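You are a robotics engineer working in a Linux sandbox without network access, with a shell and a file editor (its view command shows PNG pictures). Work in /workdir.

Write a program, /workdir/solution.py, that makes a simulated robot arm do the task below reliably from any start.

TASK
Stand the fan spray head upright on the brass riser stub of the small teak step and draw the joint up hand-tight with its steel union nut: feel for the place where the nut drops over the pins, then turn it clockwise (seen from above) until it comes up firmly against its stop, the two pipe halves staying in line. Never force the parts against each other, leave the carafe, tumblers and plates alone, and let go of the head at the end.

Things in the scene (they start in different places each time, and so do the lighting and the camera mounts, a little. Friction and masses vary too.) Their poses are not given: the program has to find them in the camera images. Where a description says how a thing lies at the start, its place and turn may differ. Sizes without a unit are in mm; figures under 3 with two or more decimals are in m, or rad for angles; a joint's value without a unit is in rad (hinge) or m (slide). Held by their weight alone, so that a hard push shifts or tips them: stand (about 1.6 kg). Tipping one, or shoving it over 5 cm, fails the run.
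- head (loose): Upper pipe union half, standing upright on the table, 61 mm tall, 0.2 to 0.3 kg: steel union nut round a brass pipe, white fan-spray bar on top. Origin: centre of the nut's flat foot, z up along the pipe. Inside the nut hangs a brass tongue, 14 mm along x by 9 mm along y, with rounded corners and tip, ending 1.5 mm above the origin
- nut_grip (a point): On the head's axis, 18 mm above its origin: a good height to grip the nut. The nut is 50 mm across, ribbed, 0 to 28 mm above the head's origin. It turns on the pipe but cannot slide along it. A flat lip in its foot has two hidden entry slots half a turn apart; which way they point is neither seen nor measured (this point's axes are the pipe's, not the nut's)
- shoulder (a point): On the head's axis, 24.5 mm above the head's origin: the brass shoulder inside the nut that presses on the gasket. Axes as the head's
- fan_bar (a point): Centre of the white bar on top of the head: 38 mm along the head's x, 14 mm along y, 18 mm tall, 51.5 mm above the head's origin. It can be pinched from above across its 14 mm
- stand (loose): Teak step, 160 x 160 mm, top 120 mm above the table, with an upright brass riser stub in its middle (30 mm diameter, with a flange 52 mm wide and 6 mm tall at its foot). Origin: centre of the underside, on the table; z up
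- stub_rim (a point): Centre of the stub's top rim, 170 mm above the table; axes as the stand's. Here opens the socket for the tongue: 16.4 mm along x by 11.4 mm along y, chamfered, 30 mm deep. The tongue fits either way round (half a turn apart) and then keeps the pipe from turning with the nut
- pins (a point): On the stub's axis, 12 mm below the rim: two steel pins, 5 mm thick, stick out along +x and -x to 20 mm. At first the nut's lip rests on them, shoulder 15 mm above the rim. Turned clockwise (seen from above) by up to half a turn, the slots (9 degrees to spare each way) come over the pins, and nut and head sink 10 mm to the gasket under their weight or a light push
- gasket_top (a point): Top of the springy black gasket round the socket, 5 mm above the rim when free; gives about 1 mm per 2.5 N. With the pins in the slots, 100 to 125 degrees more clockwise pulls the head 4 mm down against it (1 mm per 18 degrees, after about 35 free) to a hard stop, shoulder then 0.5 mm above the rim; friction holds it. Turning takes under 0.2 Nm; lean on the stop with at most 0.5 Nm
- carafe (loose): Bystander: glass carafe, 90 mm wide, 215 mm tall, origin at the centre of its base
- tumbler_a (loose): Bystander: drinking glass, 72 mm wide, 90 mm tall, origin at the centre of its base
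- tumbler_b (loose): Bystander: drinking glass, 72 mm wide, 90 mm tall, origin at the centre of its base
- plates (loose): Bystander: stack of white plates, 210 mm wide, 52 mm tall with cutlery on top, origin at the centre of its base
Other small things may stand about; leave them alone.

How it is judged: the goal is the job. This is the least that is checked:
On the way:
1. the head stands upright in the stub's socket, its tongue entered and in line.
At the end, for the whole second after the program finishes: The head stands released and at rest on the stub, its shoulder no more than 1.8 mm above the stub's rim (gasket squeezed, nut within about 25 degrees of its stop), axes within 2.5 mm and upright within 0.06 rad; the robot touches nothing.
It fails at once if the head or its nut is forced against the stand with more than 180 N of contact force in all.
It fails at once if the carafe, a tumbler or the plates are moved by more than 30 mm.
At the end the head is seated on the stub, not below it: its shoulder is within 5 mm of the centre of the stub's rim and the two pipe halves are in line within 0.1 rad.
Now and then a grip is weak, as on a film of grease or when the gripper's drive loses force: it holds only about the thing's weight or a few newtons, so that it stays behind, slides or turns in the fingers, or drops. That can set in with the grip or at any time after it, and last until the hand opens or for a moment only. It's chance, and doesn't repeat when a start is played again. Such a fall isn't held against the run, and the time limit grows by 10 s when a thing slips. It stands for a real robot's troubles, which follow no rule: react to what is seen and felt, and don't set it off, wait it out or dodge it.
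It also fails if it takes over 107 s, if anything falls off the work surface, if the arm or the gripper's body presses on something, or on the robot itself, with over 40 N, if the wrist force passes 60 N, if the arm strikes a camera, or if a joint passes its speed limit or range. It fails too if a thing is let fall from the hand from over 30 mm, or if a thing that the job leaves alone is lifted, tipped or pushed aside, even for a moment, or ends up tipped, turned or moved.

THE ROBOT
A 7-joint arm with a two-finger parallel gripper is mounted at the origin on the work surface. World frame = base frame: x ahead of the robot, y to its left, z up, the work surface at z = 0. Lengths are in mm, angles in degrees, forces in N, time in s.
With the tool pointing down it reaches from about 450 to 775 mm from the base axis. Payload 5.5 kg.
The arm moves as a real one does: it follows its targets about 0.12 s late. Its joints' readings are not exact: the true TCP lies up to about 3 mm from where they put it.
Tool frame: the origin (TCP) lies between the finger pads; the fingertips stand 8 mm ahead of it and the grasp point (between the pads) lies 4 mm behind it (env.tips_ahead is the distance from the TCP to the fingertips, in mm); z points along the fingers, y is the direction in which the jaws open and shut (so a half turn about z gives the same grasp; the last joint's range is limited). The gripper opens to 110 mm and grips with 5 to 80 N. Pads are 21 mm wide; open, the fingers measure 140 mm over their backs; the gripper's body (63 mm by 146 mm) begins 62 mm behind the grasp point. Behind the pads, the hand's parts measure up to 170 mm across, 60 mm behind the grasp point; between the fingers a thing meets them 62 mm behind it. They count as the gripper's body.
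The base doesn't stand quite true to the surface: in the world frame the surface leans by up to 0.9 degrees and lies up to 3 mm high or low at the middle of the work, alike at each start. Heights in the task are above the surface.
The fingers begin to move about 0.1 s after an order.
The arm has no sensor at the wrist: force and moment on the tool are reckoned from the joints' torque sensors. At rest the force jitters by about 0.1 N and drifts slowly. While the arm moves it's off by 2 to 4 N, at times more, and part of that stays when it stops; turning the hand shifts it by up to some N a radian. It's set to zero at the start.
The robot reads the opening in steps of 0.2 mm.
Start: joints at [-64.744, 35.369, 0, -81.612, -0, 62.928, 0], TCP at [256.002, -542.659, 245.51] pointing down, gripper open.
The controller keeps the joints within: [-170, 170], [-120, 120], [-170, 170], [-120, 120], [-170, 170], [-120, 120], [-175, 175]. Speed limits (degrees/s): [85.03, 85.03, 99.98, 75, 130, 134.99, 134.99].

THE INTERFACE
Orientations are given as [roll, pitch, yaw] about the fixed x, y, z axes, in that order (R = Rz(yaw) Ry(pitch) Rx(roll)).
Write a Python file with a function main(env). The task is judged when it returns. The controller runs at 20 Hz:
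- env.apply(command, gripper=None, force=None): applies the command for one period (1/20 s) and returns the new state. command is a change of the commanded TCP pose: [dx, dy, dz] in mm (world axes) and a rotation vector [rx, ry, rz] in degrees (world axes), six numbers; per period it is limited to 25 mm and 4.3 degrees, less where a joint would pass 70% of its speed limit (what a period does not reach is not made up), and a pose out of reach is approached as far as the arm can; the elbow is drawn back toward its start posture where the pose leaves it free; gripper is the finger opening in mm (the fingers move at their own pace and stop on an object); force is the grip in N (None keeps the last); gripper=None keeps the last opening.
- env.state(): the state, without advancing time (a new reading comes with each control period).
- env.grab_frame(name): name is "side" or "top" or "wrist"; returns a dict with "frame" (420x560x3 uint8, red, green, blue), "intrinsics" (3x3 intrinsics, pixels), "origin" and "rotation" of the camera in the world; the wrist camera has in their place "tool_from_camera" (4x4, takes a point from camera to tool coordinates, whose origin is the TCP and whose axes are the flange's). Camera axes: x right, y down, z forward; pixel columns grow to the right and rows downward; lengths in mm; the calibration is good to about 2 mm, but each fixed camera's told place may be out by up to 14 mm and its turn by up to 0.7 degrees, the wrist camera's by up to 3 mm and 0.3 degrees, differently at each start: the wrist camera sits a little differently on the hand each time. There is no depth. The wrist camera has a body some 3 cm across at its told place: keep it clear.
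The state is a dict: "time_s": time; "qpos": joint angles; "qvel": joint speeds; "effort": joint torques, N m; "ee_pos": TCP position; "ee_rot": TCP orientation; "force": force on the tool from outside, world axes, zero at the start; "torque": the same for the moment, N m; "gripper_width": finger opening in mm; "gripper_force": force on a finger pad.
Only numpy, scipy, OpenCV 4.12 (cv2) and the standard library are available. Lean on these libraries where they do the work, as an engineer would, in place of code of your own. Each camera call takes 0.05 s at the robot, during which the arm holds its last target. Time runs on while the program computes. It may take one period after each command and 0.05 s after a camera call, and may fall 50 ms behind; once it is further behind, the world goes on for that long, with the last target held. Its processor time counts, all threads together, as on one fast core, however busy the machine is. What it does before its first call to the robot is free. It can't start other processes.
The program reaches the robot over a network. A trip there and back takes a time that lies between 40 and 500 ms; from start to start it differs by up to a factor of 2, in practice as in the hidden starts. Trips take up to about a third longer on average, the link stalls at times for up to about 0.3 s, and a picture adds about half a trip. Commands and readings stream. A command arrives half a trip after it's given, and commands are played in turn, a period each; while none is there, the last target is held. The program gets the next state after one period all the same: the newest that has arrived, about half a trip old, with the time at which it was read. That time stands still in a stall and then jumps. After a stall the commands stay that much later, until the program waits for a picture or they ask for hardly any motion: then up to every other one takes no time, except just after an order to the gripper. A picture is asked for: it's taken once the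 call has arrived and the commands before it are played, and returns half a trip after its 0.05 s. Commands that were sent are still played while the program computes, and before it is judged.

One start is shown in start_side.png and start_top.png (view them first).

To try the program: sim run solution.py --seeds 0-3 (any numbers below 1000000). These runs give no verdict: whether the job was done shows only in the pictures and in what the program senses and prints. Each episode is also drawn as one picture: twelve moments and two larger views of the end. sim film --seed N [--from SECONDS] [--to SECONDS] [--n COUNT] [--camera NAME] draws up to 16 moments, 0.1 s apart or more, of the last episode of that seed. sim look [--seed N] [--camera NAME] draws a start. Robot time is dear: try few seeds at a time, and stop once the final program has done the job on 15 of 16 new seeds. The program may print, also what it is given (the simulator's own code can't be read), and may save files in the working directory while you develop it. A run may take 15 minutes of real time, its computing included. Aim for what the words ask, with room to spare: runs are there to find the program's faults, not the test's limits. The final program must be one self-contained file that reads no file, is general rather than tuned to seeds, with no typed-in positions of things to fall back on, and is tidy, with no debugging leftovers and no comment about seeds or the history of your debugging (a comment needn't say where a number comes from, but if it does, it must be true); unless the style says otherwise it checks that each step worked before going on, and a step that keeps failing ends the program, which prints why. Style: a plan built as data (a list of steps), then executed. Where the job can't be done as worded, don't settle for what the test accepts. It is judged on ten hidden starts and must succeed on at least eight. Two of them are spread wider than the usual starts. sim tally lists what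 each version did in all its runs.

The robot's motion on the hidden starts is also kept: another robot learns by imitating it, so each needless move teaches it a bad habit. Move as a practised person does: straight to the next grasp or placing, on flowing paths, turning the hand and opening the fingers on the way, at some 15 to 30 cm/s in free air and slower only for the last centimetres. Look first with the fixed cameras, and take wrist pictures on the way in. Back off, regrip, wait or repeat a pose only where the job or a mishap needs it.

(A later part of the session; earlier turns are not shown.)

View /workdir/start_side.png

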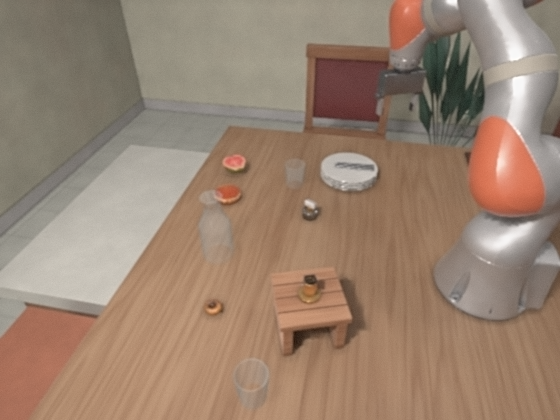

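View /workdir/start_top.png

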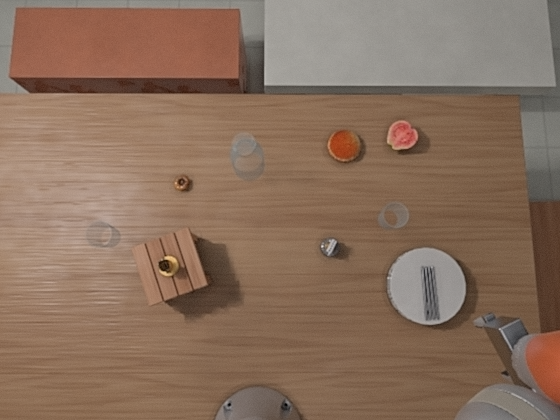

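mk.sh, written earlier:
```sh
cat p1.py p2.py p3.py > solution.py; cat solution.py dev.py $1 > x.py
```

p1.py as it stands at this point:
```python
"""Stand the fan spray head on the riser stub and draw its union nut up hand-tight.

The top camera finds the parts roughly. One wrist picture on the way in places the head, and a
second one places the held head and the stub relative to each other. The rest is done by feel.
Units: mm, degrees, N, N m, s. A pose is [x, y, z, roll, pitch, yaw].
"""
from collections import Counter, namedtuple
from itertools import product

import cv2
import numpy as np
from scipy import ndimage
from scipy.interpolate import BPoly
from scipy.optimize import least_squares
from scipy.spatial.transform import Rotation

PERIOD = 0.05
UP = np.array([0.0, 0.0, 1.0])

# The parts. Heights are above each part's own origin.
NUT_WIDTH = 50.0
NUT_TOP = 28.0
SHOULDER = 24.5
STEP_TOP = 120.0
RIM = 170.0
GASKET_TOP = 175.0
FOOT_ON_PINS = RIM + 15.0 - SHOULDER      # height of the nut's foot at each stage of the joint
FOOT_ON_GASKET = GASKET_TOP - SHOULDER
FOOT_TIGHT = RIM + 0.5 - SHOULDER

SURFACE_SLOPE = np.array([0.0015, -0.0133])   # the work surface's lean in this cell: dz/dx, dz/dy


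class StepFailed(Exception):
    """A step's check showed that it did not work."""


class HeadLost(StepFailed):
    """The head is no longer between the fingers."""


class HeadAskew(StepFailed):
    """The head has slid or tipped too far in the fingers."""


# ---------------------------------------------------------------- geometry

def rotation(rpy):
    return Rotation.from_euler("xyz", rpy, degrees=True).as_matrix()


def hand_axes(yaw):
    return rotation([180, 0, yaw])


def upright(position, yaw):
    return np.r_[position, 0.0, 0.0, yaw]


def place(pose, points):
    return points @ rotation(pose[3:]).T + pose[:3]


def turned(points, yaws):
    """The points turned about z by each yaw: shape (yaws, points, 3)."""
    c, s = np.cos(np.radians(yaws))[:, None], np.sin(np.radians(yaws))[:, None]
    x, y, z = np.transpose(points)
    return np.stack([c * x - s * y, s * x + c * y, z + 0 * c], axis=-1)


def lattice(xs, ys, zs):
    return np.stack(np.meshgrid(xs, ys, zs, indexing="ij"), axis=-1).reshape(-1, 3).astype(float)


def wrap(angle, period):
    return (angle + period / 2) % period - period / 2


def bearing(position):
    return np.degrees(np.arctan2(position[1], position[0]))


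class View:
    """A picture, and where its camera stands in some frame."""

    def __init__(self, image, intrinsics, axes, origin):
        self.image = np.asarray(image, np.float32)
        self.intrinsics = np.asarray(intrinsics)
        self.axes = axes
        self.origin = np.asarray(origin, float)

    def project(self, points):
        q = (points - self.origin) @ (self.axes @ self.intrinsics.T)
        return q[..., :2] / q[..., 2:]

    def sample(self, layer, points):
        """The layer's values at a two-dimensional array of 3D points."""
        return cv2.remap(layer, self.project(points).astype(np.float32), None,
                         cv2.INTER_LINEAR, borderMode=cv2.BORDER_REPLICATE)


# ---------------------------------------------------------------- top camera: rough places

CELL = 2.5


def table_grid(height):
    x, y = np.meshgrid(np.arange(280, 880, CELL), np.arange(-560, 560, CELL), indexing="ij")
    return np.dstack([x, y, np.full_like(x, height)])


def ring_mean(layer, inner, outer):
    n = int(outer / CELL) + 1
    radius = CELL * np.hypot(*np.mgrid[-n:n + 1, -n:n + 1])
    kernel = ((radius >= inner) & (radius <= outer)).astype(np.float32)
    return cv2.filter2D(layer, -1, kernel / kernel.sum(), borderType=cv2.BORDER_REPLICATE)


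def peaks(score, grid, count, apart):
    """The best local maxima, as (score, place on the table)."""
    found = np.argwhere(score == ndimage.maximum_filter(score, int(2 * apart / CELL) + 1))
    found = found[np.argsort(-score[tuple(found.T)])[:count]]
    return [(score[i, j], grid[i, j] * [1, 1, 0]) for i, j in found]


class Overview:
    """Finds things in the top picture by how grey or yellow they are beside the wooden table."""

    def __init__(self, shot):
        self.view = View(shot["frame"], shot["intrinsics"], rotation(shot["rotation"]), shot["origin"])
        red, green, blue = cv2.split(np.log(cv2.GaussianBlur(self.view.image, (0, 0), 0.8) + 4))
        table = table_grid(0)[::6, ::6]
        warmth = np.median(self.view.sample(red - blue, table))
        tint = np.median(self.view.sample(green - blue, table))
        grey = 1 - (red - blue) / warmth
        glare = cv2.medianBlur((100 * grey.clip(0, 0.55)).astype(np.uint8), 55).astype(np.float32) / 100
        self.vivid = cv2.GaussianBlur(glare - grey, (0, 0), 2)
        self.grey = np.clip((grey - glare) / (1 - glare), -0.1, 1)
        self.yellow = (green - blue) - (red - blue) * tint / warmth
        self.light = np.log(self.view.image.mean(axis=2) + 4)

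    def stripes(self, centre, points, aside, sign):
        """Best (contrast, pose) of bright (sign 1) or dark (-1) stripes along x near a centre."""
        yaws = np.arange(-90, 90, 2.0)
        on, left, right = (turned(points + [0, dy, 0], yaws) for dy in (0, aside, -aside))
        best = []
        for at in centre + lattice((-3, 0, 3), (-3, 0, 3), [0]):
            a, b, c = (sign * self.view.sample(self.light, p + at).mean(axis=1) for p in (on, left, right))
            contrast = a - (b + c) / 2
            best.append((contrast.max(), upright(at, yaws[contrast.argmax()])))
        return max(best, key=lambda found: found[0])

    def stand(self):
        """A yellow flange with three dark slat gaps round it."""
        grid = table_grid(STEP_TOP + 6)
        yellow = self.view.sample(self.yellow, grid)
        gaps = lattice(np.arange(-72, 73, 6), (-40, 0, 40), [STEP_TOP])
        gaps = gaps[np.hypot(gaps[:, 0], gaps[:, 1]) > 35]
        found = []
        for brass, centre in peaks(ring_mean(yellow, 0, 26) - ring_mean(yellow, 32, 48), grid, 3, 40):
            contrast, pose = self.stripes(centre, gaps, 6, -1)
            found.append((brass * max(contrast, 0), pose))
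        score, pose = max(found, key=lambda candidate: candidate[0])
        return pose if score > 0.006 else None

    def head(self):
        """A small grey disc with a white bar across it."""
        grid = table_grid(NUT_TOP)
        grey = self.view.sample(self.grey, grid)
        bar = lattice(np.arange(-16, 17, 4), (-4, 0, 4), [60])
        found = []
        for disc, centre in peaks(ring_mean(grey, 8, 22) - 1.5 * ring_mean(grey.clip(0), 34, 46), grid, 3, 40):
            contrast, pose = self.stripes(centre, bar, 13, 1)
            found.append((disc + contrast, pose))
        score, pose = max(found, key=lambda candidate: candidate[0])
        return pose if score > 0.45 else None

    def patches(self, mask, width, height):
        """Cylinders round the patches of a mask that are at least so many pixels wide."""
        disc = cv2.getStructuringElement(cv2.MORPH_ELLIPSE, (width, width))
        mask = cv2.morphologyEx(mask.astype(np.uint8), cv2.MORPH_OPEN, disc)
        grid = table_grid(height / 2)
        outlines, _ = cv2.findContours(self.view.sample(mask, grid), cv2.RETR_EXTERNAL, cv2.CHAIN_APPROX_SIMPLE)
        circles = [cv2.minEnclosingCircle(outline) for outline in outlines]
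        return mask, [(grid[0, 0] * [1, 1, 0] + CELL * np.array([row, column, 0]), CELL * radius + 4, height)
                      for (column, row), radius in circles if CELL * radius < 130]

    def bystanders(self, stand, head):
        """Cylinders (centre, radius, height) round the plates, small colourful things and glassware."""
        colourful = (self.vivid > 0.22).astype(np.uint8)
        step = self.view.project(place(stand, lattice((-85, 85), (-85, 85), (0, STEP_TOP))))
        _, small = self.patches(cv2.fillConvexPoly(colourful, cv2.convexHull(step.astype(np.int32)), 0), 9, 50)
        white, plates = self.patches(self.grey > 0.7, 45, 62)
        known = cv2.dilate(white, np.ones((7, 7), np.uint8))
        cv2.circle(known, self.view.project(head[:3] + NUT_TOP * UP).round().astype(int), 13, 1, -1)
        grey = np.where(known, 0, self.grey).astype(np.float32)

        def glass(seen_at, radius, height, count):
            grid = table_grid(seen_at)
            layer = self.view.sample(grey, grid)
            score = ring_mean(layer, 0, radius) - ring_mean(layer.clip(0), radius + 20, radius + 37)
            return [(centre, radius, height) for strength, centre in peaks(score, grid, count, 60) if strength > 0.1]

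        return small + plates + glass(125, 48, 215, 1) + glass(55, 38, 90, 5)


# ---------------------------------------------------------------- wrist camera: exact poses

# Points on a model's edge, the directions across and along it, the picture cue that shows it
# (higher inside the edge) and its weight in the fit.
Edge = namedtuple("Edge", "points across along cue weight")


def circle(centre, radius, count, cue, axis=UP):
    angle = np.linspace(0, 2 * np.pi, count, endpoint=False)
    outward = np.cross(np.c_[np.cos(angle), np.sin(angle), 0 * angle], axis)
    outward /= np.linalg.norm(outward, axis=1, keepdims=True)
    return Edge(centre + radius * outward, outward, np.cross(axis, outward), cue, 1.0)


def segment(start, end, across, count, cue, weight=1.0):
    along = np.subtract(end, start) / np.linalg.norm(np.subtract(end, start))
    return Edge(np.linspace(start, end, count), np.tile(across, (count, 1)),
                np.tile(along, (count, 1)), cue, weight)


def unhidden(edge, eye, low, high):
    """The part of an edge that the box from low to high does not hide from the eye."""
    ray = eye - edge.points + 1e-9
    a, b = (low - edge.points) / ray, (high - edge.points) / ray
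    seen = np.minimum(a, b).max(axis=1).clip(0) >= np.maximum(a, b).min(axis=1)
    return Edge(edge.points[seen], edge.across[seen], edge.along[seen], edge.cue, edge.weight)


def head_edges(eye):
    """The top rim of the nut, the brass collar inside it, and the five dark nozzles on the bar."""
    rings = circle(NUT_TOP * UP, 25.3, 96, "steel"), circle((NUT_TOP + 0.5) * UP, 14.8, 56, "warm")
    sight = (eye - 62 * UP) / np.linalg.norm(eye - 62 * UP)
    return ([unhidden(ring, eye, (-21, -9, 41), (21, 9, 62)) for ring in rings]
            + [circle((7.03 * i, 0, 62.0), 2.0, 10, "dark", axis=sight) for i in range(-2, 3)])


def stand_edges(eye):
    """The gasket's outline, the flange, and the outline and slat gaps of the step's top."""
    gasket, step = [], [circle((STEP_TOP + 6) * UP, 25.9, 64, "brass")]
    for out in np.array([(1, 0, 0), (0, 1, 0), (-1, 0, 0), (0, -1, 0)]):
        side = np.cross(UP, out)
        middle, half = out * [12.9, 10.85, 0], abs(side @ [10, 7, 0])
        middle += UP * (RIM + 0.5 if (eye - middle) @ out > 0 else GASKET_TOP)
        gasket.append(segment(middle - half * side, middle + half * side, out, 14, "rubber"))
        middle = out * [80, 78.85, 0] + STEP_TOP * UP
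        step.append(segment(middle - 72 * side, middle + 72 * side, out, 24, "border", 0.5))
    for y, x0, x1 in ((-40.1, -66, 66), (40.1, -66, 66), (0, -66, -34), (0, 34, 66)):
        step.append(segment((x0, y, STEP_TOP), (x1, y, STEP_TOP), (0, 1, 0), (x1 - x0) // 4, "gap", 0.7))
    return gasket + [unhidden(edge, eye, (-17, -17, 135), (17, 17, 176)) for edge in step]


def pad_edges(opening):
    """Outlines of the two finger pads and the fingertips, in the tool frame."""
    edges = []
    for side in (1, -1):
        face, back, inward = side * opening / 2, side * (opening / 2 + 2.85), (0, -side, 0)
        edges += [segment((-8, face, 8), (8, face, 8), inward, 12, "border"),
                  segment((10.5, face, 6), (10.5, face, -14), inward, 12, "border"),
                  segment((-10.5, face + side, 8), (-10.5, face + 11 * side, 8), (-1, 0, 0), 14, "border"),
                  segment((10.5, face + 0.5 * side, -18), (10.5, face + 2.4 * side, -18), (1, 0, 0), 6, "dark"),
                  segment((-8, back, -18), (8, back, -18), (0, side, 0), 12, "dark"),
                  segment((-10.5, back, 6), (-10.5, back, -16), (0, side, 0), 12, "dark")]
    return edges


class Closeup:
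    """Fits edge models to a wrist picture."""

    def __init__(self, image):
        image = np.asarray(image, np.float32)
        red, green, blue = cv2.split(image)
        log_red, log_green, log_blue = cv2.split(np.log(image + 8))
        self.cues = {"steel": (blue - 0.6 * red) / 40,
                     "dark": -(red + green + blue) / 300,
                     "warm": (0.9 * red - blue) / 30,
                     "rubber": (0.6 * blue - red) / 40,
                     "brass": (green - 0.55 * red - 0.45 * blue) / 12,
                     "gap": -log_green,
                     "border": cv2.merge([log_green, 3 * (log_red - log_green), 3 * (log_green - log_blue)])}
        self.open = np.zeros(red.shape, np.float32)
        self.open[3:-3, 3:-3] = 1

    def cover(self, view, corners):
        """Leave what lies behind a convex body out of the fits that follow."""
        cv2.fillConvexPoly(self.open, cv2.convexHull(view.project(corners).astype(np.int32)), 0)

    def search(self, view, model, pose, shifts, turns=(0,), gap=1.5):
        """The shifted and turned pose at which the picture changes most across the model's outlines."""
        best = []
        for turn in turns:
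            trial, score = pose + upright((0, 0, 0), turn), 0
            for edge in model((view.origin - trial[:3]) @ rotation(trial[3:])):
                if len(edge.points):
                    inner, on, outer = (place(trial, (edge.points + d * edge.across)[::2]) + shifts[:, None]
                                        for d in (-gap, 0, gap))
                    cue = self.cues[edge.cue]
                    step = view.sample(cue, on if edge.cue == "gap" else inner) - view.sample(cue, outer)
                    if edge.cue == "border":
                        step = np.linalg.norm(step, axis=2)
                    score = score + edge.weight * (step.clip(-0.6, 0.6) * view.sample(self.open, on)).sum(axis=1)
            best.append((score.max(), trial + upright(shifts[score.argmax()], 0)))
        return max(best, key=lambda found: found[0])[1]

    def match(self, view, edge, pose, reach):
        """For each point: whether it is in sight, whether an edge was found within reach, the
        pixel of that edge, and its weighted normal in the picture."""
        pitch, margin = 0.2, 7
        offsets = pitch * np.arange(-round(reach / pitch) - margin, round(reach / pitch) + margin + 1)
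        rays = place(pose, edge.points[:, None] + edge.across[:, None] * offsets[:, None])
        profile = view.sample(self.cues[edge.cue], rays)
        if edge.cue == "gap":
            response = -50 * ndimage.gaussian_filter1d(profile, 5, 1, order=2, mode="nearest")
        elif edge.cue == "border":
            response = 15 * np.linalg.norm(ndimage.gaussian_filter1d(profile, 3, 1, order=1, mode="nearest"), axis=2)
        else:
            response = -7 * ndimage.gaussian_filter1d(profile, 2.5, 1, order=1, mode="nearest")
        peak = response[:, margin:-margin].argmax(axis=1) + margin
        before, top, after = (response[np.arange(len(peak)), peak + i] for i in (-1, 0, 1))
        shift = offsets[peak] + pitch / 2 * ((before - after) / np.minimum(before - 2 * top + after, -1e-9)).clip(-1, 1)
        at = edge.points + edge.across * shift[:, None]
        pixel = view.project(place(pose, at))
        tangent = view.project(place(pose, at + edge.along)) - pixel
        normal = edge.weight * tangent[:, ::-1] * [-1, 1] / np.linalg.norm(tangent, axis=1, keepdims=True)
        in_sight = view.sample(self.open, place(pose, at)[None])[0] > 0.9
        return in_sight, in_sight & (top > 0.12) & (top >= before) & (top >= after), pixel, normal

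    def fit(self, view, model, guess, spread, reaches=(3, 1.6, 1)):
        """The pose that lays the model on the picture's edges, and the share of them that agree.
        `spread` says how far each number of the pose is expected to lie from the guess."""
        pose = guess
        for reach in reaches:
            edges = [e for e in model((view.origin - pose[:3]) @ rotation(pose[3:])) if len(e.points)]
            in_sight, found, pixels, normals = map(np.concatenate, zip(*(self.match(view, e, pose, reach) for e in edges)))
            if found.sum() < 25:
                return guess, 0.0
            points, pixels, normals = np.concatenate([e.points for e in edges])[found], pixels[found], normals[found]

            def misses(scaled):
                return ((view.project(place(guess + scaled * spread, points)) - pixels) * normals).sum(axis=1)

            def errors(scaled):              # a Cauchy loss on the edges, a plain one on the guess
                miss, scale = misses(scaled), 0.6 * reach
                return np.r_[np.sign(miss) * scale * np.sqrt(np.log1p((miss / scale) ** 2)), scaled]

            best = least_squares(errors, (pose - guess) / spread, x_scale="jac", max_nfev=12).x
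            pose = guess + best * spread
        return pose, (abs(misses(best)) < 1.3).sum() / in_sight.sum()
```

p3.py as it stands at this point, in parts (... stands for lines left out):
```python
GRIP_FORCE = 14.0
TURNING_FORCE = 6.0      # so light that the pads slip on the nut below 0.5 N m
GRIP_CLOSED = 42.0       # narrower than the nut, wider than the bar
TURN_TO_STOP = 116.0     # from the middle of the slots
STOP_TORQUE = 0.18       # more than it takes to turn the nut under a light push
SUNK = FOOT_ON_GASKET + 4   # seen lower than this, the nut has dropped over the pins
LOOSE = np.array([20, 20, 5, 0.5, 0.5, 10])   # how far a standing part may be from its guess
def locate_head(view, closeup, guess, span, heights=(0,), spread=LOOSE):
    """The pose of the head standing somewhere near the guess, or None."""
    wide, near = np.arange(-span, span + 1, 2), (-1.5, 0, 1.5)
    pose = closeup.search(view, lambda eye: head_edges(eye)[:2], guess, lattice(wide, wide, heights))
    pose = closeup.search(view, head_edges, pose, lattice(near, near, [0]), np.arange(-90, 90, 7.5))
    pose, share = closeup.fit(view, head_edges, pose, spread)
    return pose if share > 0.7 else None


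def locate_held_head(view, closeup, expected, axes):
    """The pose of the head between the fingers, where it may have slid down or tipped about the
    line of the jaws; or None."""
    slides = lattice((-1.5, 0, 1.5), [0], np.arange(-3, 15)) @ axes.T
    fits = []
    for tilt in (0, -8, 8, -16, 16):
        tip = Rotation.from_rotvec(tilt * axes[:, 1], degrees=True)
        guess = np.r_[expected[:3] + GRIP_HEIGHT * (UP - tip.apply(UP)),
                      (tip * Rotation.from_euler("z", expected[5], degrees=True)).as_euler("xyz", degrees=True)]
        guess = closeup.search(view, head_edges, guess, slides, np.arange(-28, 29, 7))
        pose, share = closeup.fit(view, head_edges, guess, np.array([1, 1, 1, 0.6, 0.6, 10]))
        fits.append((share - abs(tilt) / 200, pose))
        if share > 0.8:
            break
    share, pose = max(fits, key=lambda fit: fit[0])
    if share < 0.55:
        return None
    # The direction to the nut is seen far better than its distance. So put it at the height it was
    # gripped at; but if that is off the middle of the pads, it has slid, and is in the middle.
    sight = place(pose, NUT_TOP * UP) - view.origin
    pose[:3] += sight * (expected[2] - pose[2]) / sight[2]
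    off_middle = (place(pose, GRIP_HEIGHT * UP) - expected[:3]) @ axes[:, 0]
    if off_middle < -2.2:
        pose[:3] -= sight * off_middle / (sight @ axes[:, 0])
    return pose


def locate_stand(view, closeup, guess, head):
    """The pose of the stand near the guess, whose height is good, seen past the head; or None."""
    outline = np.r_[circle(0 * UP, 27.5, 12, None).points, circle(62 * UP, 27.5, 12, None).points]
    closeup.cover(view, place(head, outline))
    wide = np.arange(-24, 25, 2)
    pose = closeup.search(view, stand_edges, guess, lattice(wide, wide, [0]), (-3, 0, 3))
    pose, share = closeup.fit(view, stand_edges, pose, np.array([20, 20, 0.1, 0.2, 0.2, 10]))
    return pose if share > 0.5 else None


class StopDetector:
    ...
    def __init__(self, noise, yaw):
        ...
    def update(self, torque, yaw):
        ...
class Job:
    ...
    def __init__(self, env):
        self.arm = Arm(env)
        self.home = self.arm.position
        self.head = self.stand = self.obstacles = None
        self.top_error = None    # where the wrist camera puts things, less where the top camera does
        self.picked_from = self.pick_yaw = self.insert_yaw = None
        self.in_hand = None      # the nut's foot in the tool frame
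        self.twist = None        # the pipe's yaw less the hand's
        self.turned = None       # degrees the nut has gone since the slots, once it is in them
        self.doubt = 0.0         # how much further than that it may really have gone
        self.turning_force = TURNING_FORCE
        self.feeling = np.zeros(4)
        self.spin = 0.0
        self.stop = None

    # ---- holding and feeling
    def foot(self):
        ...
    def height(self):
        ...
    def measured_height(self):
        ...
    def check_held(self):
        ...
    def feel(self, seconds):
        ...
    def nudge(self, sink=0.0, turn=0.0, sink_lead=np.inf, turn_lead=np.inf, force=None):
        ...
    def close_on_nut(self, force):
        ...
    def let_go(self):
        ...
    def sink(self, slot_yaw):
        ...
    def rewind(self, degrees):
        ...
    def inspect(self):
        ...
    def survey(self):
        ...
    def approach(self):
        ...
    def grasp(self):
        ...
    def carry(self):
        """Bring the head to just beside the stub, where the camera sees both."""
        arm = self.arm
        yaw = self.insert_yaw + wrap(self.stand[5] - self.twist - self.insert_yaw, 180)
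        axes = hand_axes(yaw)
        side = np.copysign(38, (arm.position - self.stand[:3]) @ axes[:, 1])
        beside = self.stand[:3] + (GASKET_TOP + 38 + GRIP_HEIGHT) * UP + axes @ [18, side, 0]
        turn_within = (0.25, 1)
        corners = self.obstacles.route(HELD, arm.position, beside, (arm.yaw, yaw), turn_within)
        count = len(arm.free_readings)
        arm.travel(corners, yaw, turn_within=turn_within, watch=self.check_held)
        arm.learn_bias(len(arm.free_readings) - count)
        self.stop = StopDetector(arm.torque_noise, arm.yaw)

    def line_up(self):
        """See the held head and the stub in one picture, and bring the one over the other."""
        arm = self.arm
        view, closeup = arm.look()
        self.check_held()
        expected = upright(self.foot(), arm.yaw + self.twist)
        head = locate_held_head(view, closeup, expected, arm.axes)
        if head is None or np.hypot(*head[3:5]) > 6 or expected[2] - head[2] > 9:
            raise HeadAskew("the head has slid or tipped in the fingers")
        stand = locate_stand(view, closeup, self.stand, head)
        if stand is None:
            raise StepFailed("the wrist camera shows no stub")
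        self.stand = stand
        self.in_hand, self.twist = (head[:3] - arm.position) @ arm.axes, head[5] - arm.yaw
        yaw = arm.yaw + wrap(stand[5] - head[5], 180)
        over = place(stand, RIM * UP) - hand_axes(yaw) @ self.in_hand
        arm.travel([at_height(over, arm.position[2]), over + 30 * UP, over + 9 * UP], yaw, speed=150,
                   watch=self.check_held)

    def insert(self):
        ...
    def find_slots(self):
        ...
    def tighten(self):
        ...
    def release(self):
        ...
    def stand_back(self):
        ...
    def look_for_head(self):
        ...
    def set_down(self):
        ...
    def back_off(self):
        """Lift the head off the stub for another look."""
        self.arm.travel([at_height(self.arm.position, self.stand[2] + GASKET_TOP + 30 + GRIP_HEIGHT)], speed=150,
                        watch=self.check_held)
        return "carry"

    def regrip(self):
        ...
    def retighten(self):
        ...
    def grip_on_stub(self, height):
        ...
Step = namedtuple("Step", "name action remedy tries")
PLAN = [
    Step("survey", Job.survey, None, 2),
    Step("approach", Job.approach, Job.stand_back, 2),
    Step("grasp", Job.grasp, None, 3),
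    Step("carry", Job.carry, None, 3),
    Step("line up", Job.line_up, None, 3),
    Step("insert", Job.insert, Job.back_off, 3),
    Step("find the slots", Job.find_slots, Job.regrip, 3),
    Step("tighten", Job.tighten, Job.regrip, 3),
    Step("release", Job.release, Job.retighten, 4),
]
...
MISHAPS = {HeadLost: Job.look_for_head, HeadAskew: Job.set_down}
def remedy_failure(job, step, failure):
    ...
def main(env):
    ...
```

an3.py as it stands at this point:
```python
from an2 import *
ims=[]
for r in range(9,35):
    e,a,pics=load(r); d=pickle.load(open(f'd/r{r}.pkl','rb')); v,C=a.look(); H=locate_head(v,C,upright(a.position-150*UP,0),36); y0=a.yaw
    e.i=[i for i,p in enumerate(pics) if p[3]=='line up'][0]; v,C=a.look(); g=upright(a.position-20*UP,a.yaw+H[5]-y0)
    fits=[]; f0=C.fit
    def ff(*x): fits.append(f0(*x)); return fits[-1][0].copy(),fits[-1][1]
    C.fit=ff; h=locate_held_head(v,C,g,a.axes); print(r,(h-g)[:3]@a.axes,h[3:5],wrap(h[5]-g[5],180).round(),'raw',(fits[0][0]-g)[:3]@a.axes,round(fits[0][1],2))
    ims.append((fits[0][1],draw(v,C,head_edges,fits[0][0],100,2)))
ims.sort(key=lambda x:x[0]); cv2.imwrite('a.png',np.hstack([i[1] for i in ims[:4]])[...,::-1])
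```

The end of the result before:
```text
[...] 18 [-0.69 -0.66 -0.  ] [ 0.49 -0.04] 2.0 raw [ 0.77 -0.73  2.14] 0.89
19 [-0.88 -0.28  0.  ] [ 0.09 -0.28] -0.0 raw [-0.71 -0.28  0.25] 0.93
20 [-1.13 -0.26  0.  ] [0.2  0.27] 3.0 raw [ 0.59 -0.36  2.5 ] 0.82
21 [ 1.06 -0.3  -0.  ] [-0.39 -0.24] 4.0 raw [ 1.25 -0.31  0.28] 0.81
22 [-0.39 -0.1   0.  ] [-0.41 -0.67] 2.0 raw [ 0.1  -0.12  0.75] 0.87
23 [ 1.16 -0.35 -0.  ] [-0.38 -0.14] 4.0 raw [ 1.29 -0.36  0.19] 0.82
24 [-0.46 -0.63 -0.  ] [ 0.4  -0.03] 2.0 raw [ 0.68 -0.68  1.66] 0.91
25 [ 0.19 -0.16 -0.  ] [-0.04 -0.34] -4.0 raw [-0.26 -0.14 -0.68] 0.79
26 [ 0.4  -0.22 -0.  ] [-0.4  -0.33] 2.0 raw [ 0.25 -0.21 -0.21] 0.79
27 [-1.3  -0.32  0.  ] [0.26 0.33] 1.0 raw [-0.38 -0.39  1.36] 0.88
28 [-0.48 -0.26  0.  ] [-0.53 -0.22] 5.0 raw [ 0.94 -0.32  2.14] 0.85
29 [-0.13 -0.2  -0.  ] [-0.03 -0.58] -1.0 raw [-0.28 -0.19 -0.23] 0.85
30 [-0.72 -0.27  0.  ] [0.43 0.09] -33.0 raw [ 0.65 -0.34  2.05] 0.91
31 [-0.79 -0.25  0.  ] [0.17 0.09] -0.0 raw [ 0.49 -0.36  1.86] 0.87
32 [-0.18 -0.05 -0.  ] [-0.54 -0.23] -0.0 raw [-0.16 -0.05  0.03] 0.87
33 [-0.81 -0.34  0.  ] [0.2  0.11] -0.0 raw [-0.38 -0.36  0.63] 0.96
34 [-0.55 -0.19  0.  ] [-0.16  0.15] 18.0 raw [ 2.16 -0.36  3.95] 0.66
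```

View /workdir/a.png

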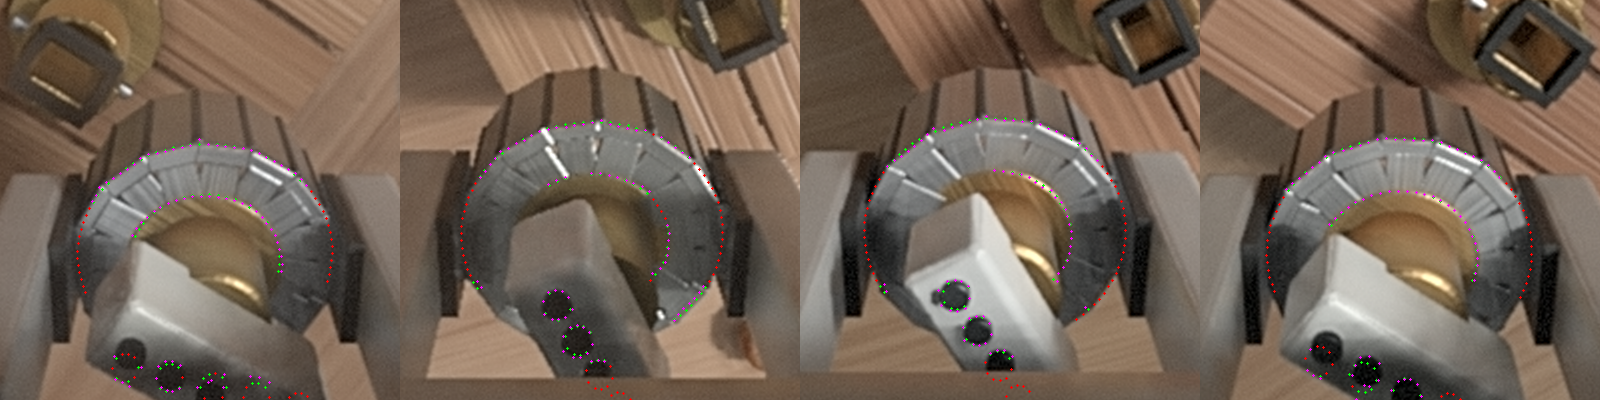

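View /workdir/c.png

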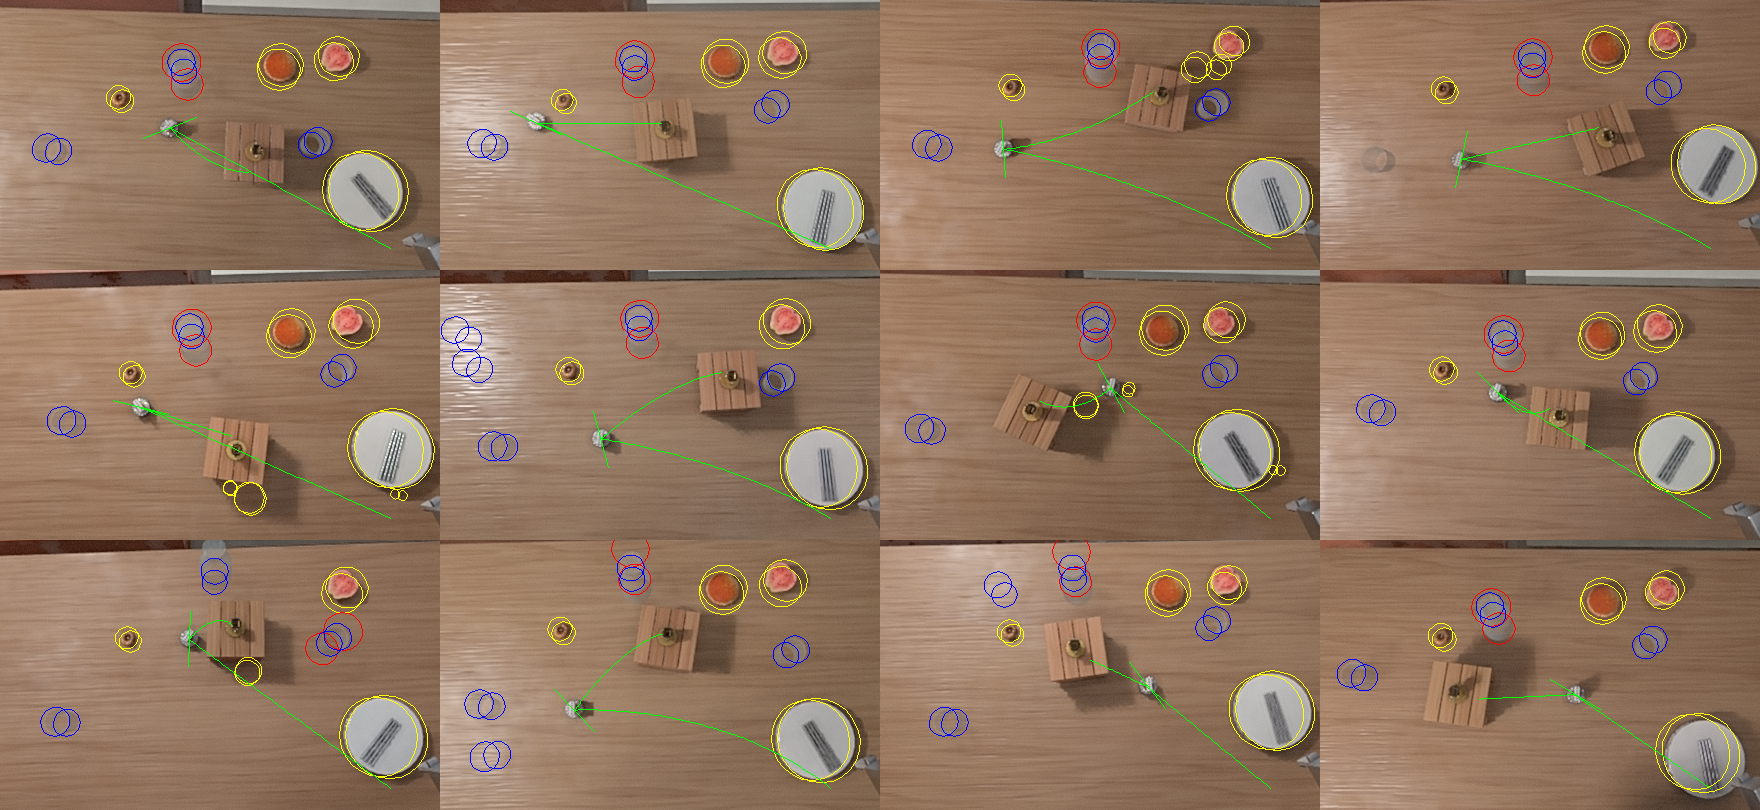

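```bash
cd /workdir; python3 - <<'E'
s=open('p1.py').read()
a=s.index("        grey = 1 - (red - blue)");b=s.index("        self.yellow =")
s=s[:a]+'''        grey = 1 - (red - blue) / warmth
        self.grey = grey.clip(-0.1, 1)
        self.glare = cv2.medianBlur((100 * grey.clip(0, 0.55)).astype(np.uint8), 55).astype(np.float32) / 100
        self.vivid = cv2.GaussianBlur(self.glare - grey, (0, 0), 2)
'''+s[b:]
s=s.replace("grey = self.view.sample(self.grey, grid)","grey = self.view.sample(((self.grey - self.glare) / (1 - self.glare)).clip(-0.1), grid)")
s=s.replace("        colourful = (self.vivid > 0.22).astype(np.uint8)\n","""        lit = cv2.dilate(self.light, np.ones((5, 5), np.uint8)) > cv2.blur(self.light, (61, 61)) - 0.05
        colourful = ((self.vivid > 0.22) & lit).astype(np.uint8)
""").replace('"dark": -(red + green + blue) / 300,','"dark": -0.6 * log_green,').replace("return pose if score > 0.45","return pose if score > 0.5")
a=s.index("def head_edges");b=s.index("def stand_edges")
s=s[:a]+'''def nut_edges(eye):
    """The top rim of the nut and the brass collar inside it, where the bar does not hide them."""
    rings = circle(NUT_TOP * UP, 25.3, 96, "steel"), circle((NUT_TOP + 0.5) * UP, 14.8, 56, "warm")
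    return [unhidden(ring, eye, (-21, -9, 41), (21, 9, 62)) for ring in rings]


def nozzle_edges(eye):
    """The five dark, round nozzles on the bar."""
    sight = (eye - NOZZLES * UP) / np.linalg.norm(eye - NOZZLES * UP)
    return [circle((7.03 * i, 0, NOZZLES), 2.0, 10, "dark", axis=sight) for i in range(-2, 3)]


def head_edges(eye):
    return nut_edges(eye) + nozzle_edges(eye)


'''+s[b:]
s=s.replace("SHOULDER = 24.5\n","NOZZLES = 62.0\nSHOULDER = 24.5\n")
open('p1.py','w').write(s)
s=open('p3.py').read()
s=s.replace("lambda eye: head_edges(eye)[:2]","nut_edges")
a=s.index("def locate_held_head");b=s.index("def locate_stand")
s=s[:a]+'''def locate_held_head(view, closeup, expected, axes):
    """The pose of the head between the fingers, where it may have slid down or tipped about the
    line of the jaws; or None."""
    ahead = axes[:, 0]
    pose = closeup.search(view, nut_edges, expected, lattice((-1.5, 0, 1.5), [0], np.arange(-3, 15)) @ axes.T)
    pose, share = closeup.fit(view, nut_edges, pose, np.array([1, 1, 0.3, 0.01, 0.01, 0.01]))
    if share < 0.55:
        return None
    # The direction to the nut is seen far better than its distance. So put it at the height it was
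    # gripped at; but if that is off the middle of the pads, it has slid, and is in the middle.
    sight = pose[:3] + NUT_TOP * UP - view.origin
    pose[:3] += sight * (expected[2] - pose[2]) / sight[2]
    off_middle = (pose - expected)[:3] @ ahead
    if off_middle < -2.2:
        pose[:3] -= sight * off_middle / (sight @ ahead)
    # The nozzles show the pipe's turn, and by standing ahead of the nut or behind it, its tilt.
    bar = closeup.search(view, nozzle_edges, pose, lattice(np.arange(-10, 10.1, 0.7), (-0.7, 0, 0.7), [0]) @ axes.T,
                         np.arange(-24, 25, 4), gap=1)
    lean = (bar - pose)[:3] @ ahead / (NOZZLES - NUT_TOP)
    tip = Rotation.from_rotvec(lean * np.cross(UP, ahead)) * Rotation.from_euler("z", bar[5], degrees=True)
    return np.r_[pose[:3] - NUT_TOP * lean * ahead * (abs(lean) > 0.04), tip.as_euler("xyz", degrees=True)]


'''+s[b:]
open('p3.py','w').write(s)
E
sh mk.sh; python3 tp.py | head -5; cp a.png c.png; sed -i 's/ims.append((fits\[0\]\[1\],draw(v,C,head_edges,fits\[0\]\[0\],100,2)))/ims.append((-abs(wrap(h[5]-g[5],180))-3*np.hypot(*h[3:5]),draw(v,C,head_edges,h,100,2)))/' an3.py; python3 an3.py; python3 tp.py >/dev/null; cp a.png c.png; python3 an3.py >/dev/null
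```

View /workdir/a.png

View /workdir/c.png

```text
seed st st2 hd hd2 room c_app c_carry rmin lapp lcarry wound carryturn dist t
[  2.      0.015   0.      0.827   0.295  15.021  17.599  15.021 431.508   1.023   1.127  18.405   0.    130.524   0.126]
[110.5     0.035   0.002   1.194   0.416  64.913  58.15   36.989 497.407   1.047   1.176 134.109  27.    319.971   0.133]
[159.      0.077   0.004   1.365   0.689 159.825 161.64   37.963 591.511   1.097   1.706 157.651 166.    527.519   0.173]
st ratio 0.18730953483605 hd gap 0.4555180072784424
9 [-0.16  0.16  0.  ] [ 0.28 -0.19] -0.0 raw [1.87 0.1  2.9 ] 0.87
10 [-1.65 -0.32  0.  ] [-0.12 -0.31] 0.0 raw [ 0.95 -0.49  3.76] 0.79
11 [-0.58 -0.31  0.  ] [-0.96 -1.18] 4.0 raw [ 0.8  -0.39  2.02] 0.96
12 [-1.04  0.44 -0.  ] [ 0.26 -0.21] -4.0 raw [2.3  0.35 4.89] 0.91
13 [-0.1  -0.03  0.  ] [0.69 0.48] 0.0 raw [ 1.16 -0.13  1.86] 0.93
14 [ 6.88 -0.01 -0.  ] [ 0.91 12.1 ] 0.0 raw [ 1.01 -0.01  0.08] 0.85
15 [-1.88 -0.49  0.  ] [-0.3  -0.16] 8.0 raw [ 1.37 -0.69  4.87] 0.83
16 [-0.36 -0.29 -0.  ] [-1.06 -1.08] 0.0 raw [-0.34 -0.29  0.03] 0.89
17 [-0.2  -0.15  0.  ] [-1.43 -0.51] 8.0 raw [ 0.42 -0.18  0.93] 0.96
18 [-0.85 -0.55  0.  ] [-0.25 -0.23] 0.0 raw [ 1.81 -0.68  3.9 ] 0.82
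19 [-0.82 -0.17  0.  ] [-1.38 -0.64] 0.0 raw [-0.85 -0.16 -0.05] 0.98
20 [-1.02 -0.36  0.  ] [0.57 0.62] 0.0 raw [ 0.97 -0.47  2.91] 0.91
21 [ 0.94 -0.31 -0.  ] [-1.21 -1.62] 4.0 raw [ 2.26 -0.39  1.94] 0.82
22 [-0.28  0.35  0.  ] [ 0.06 -0.84] -0.0 raw [1.56 0.26 2.77] 0.76
23 [ 0.96 -0.34 -0.  ] [-0.55 -0.64] 8.0 raw [ 2.27 -0.41  1.93] 0.75
24 [-0.73 -0.6   0.  ] [-0.25 -0.23] 0.0 raw [ 1.93 -0.72  3.88] 0.85
25 [-0.71 -0.45  0.  ] [0.91 1.81] -4.0 raw [ 1.82 -0.55  3.87] 0.86
26 [ 0.68 -0.26 -0.  ] [-0.4  -0.74] 4.0 raw [ 0.8  -0.27  0.18] 0.8
27 [-1.74 -0.48  0.  ] [-0.31 -0.13] 4.0 raw [ 1.55 -0.73  4.88] 0.89
28 [-0.48 -0.19  0.  ] [-1.59 -1.25] 0.0 raw [ 2.11 -0.31  3.89] 0.86
29 [-0.39 -0.13  0.  ] [-0.18 -0.28] 0.0 raw [-0.43 -0.13 -0.06] 0.85
30 [-1.24 -0.13  0.  ] [-1.51 -0.17] -24.0 raw [ 2.63 -0.33  5.85] 0.88
31 [-0.32 -0.18  0.  ] [-0.16 -0.3 ] 0.0 raw [-0.25 -0.19  0.1 ] 0.82
32 [ 0.23 -0.22 -0.  ] [ 0.33 -0.06] -0.0 raw [-0.44 -0.19 -0.96] 0.82
33 [-0.94 -0.3   0.  ] [-1.31 -0.76] 4.0 raw [ 0.39 -0.35  1.92] 0.95
34 [-0.53 -0.41  0.  ] [-0.28 -0.19] 0.0 raw [ 2.13 -0.58  3.88] 0.91
```

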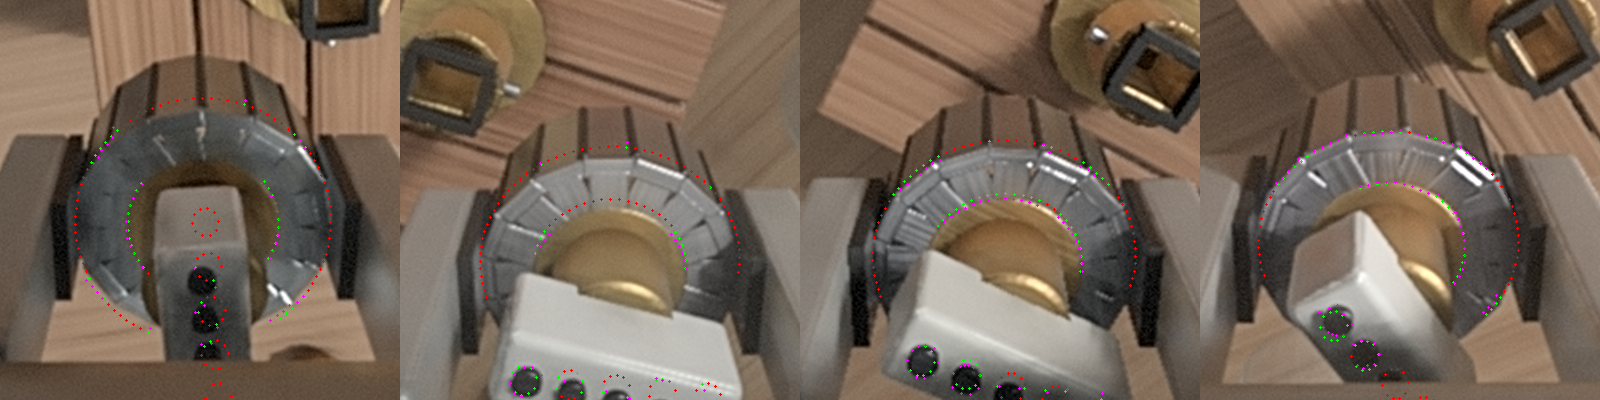

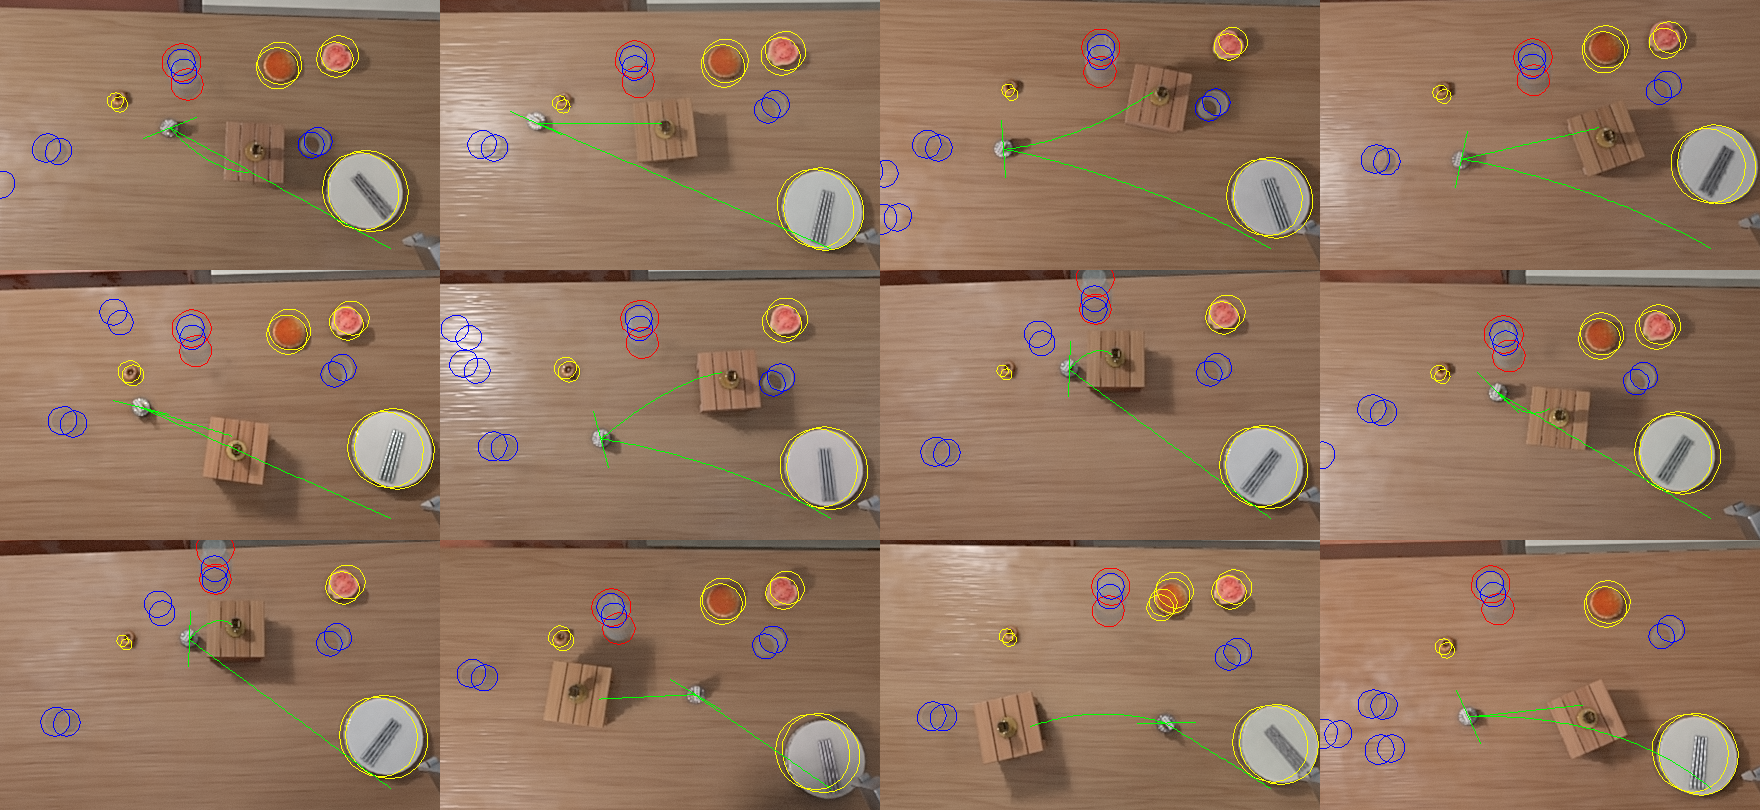

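```bash
cd /workdir; python3 - <<'E'
s=open('p3.py').read()
a=s.index("def locate_held_head");b=s.index("def locate_stand")
s=s[:a]+'''def locate_held_head(view, closeup, expected, axes):
    """The pose of the head between the fingers, or None. Its direction is seen far better than its
    distance, so it is taken to hang as it was gripped unless it has plainly slid down the pads."""
    pose = closeup.search(view, nut_edges, expected, lattice([0], (-0.7, 0, 0.7), np.arange(-3, 15, 0.5)) @ axes.T)
    slid = expected[2] - pose[2]
    if slid < 3.5:
        sight = pose[:3] + NUT_TOP * UP - view.origin
        pose[:3] += sight * slid / sight[2]
    near = lattice(np.arange(-2.1, 2.2, 0.7), (-0.7, 0, 0.7), [0]) @ axes.T
    pose[5] = closeup.search(view, nozzle_edges, pose, near, np.arange(-24, 25, 4), gap=1)[5]
    pose, share = closeup.fit(view, head_edges, pose, np.array([1, 1, 0.02, 0.5, 0.5, 3]), (1.6, 1))
    return pose if share > 0.5 else None


'''+s[b:]
s=s.replace('''        """Lift the head off the stub for another look."""
''','''        """Lift the head off the stub for another look, or, if that was tried, for another grasp."""
''').replace('''                        watch=self.check_held)
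        return "carry"''','''                        watch=self.check_held)
        self.backed_off = not self.backed_off
        return "carry" if self.backed_off else self.set_down()''').replace("        self.stop = None\n","        self.stop = None\n        self.backed_off = False\n")
open('p3.py','w').write(s)
E
sh mk.sh; python3 an3.py
```

View /workdir/a.png

```text
9 [ 0.13  0.11 -0.  ] [-0.36 -0.1 ] -2.0 raw [ 0.13  0.11 -0.  ] 0.91
10 [-1.   -0.27  0.  ] [-0.   -0.17] 1.0 raw [-1.   -0.27  0.  ] 0.89
11 [ 0.07 -0.35  0.  ] [-0.11 -0.54] -0.0 raw [ 0.07 -0.35  0.  ] 0.93
12 [-0.35  0.38 -0.  ] [-0.39 -0.16] -3.0 raw [-0.35  0.38 -0.  ] 0.88
13 [ 0.32 -0.09  0.  ] [-0.04 -0.38] 2.0 raw [ 0.32 -0.09  0.  ] 0.95
14 [ 0.69 -0.17 -0.  ] [-0.32 -0.42] 2.0 raw [ 0.69 -0.17 -0.  ] 0.91
15 [ 1.29 -0.68  5.  ] [0.12 0.01] 11.0 raw [ 1.29 -0.68  5.  ] 0.63
16 [-0.27 -0.34  0.  ] [ 0.   -0.17] 2.0 raw [-0.27 -0.34  0.  ] 0.85
17 [ 0.03 -0.15  0.  ] [-0.12 -0.16] 12.0 raw [ 0.03 -0.15  0.  ] 0.76
18 [-0.09 -0.42  0.  ] [-0.01 -0.26] -0.0 raw [-0.09 -0.42  0.  ] 0.91
19 [ 0.98 -0.35  4.  ] [ 0.22 -0.02] 8.0 raw [ 0.98 -0.35  4.  ] 0.67
20 [ 0.88 -0.5   3.5 ] [0.43 0.53] 5.0 raw [ 0.88 -0.5   3.5 ] 0.73
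21 [ 1.2  -0.29 -0.  ] [-0.34 -0.17] 5.0 raw [ 1.2  -0.29 -0.  ] 0.87
22 [-0.26  0.2   0.  ] [-0.27 -0.58] 1.0 raw [-0.26  0.2   0.  ] 0.89
23 [ 1.18 -0.33 -0.  ] [-0.35 -0.17] 5.0 raw [ 1.18 -0.33 -0.  ] 0.84
24 [-0.05 -0.49  0.  ] [ 0.1 -0.2] 0.0 raw [-0.05 -0.49  0.  ] 0.96
25 [-0.08 -0.2   0.  ] [-0.08 -0.01] -2.0 raw [-0.08 -0.2   0.  ] 0.87
26 [ 0.52 -0.31 -0.  ] [-0.31 -0.24] 3.0 raw [ 0.52 -0.31 -0.  ] 0.83
27 [ 0.78 -0.56  4.  ] [0.45 0.36] 3.0 raw [ 0.78 -0.56  4.  ] 0.68
28 [ 0.04 -0.12 -0.  ] [-0.24 -0.07] 2.0 raw [ 0.04 -0.12 -0.  ] 0.92
29 [-0.32 -0.18  0.  ] [ 0.05 -0.27] 0.0 raw [-0.32 -0.18  0.  ] 0.88
30 [-0.13 -0.25  0.  ] [-0.04 -0.11] -33.0 raw [-0.13 -0.25  0.  ] 0.96
31 [-0.22 -0.18  0.  ] [-0.   -0.45] 1.0 raw [-0.22 -0.18  0.  ] 0.79
32 [-0.24 -0.12 -0.  ] [-0.6  -0.19] -0.0 raw [-0.24 -0.12 -0.  ] 0.87
33 [-0.53 -0.32  0.  ] [-0.11 -0.  ] 2.0 raw [-0.53 -0.32  0.  ] 0.95
34 [ 0.17 -0.39  0.  ] [ 0.09 -0.37] 1.0 raw [ 0.17 -0.39  0.  ] 0.98
```

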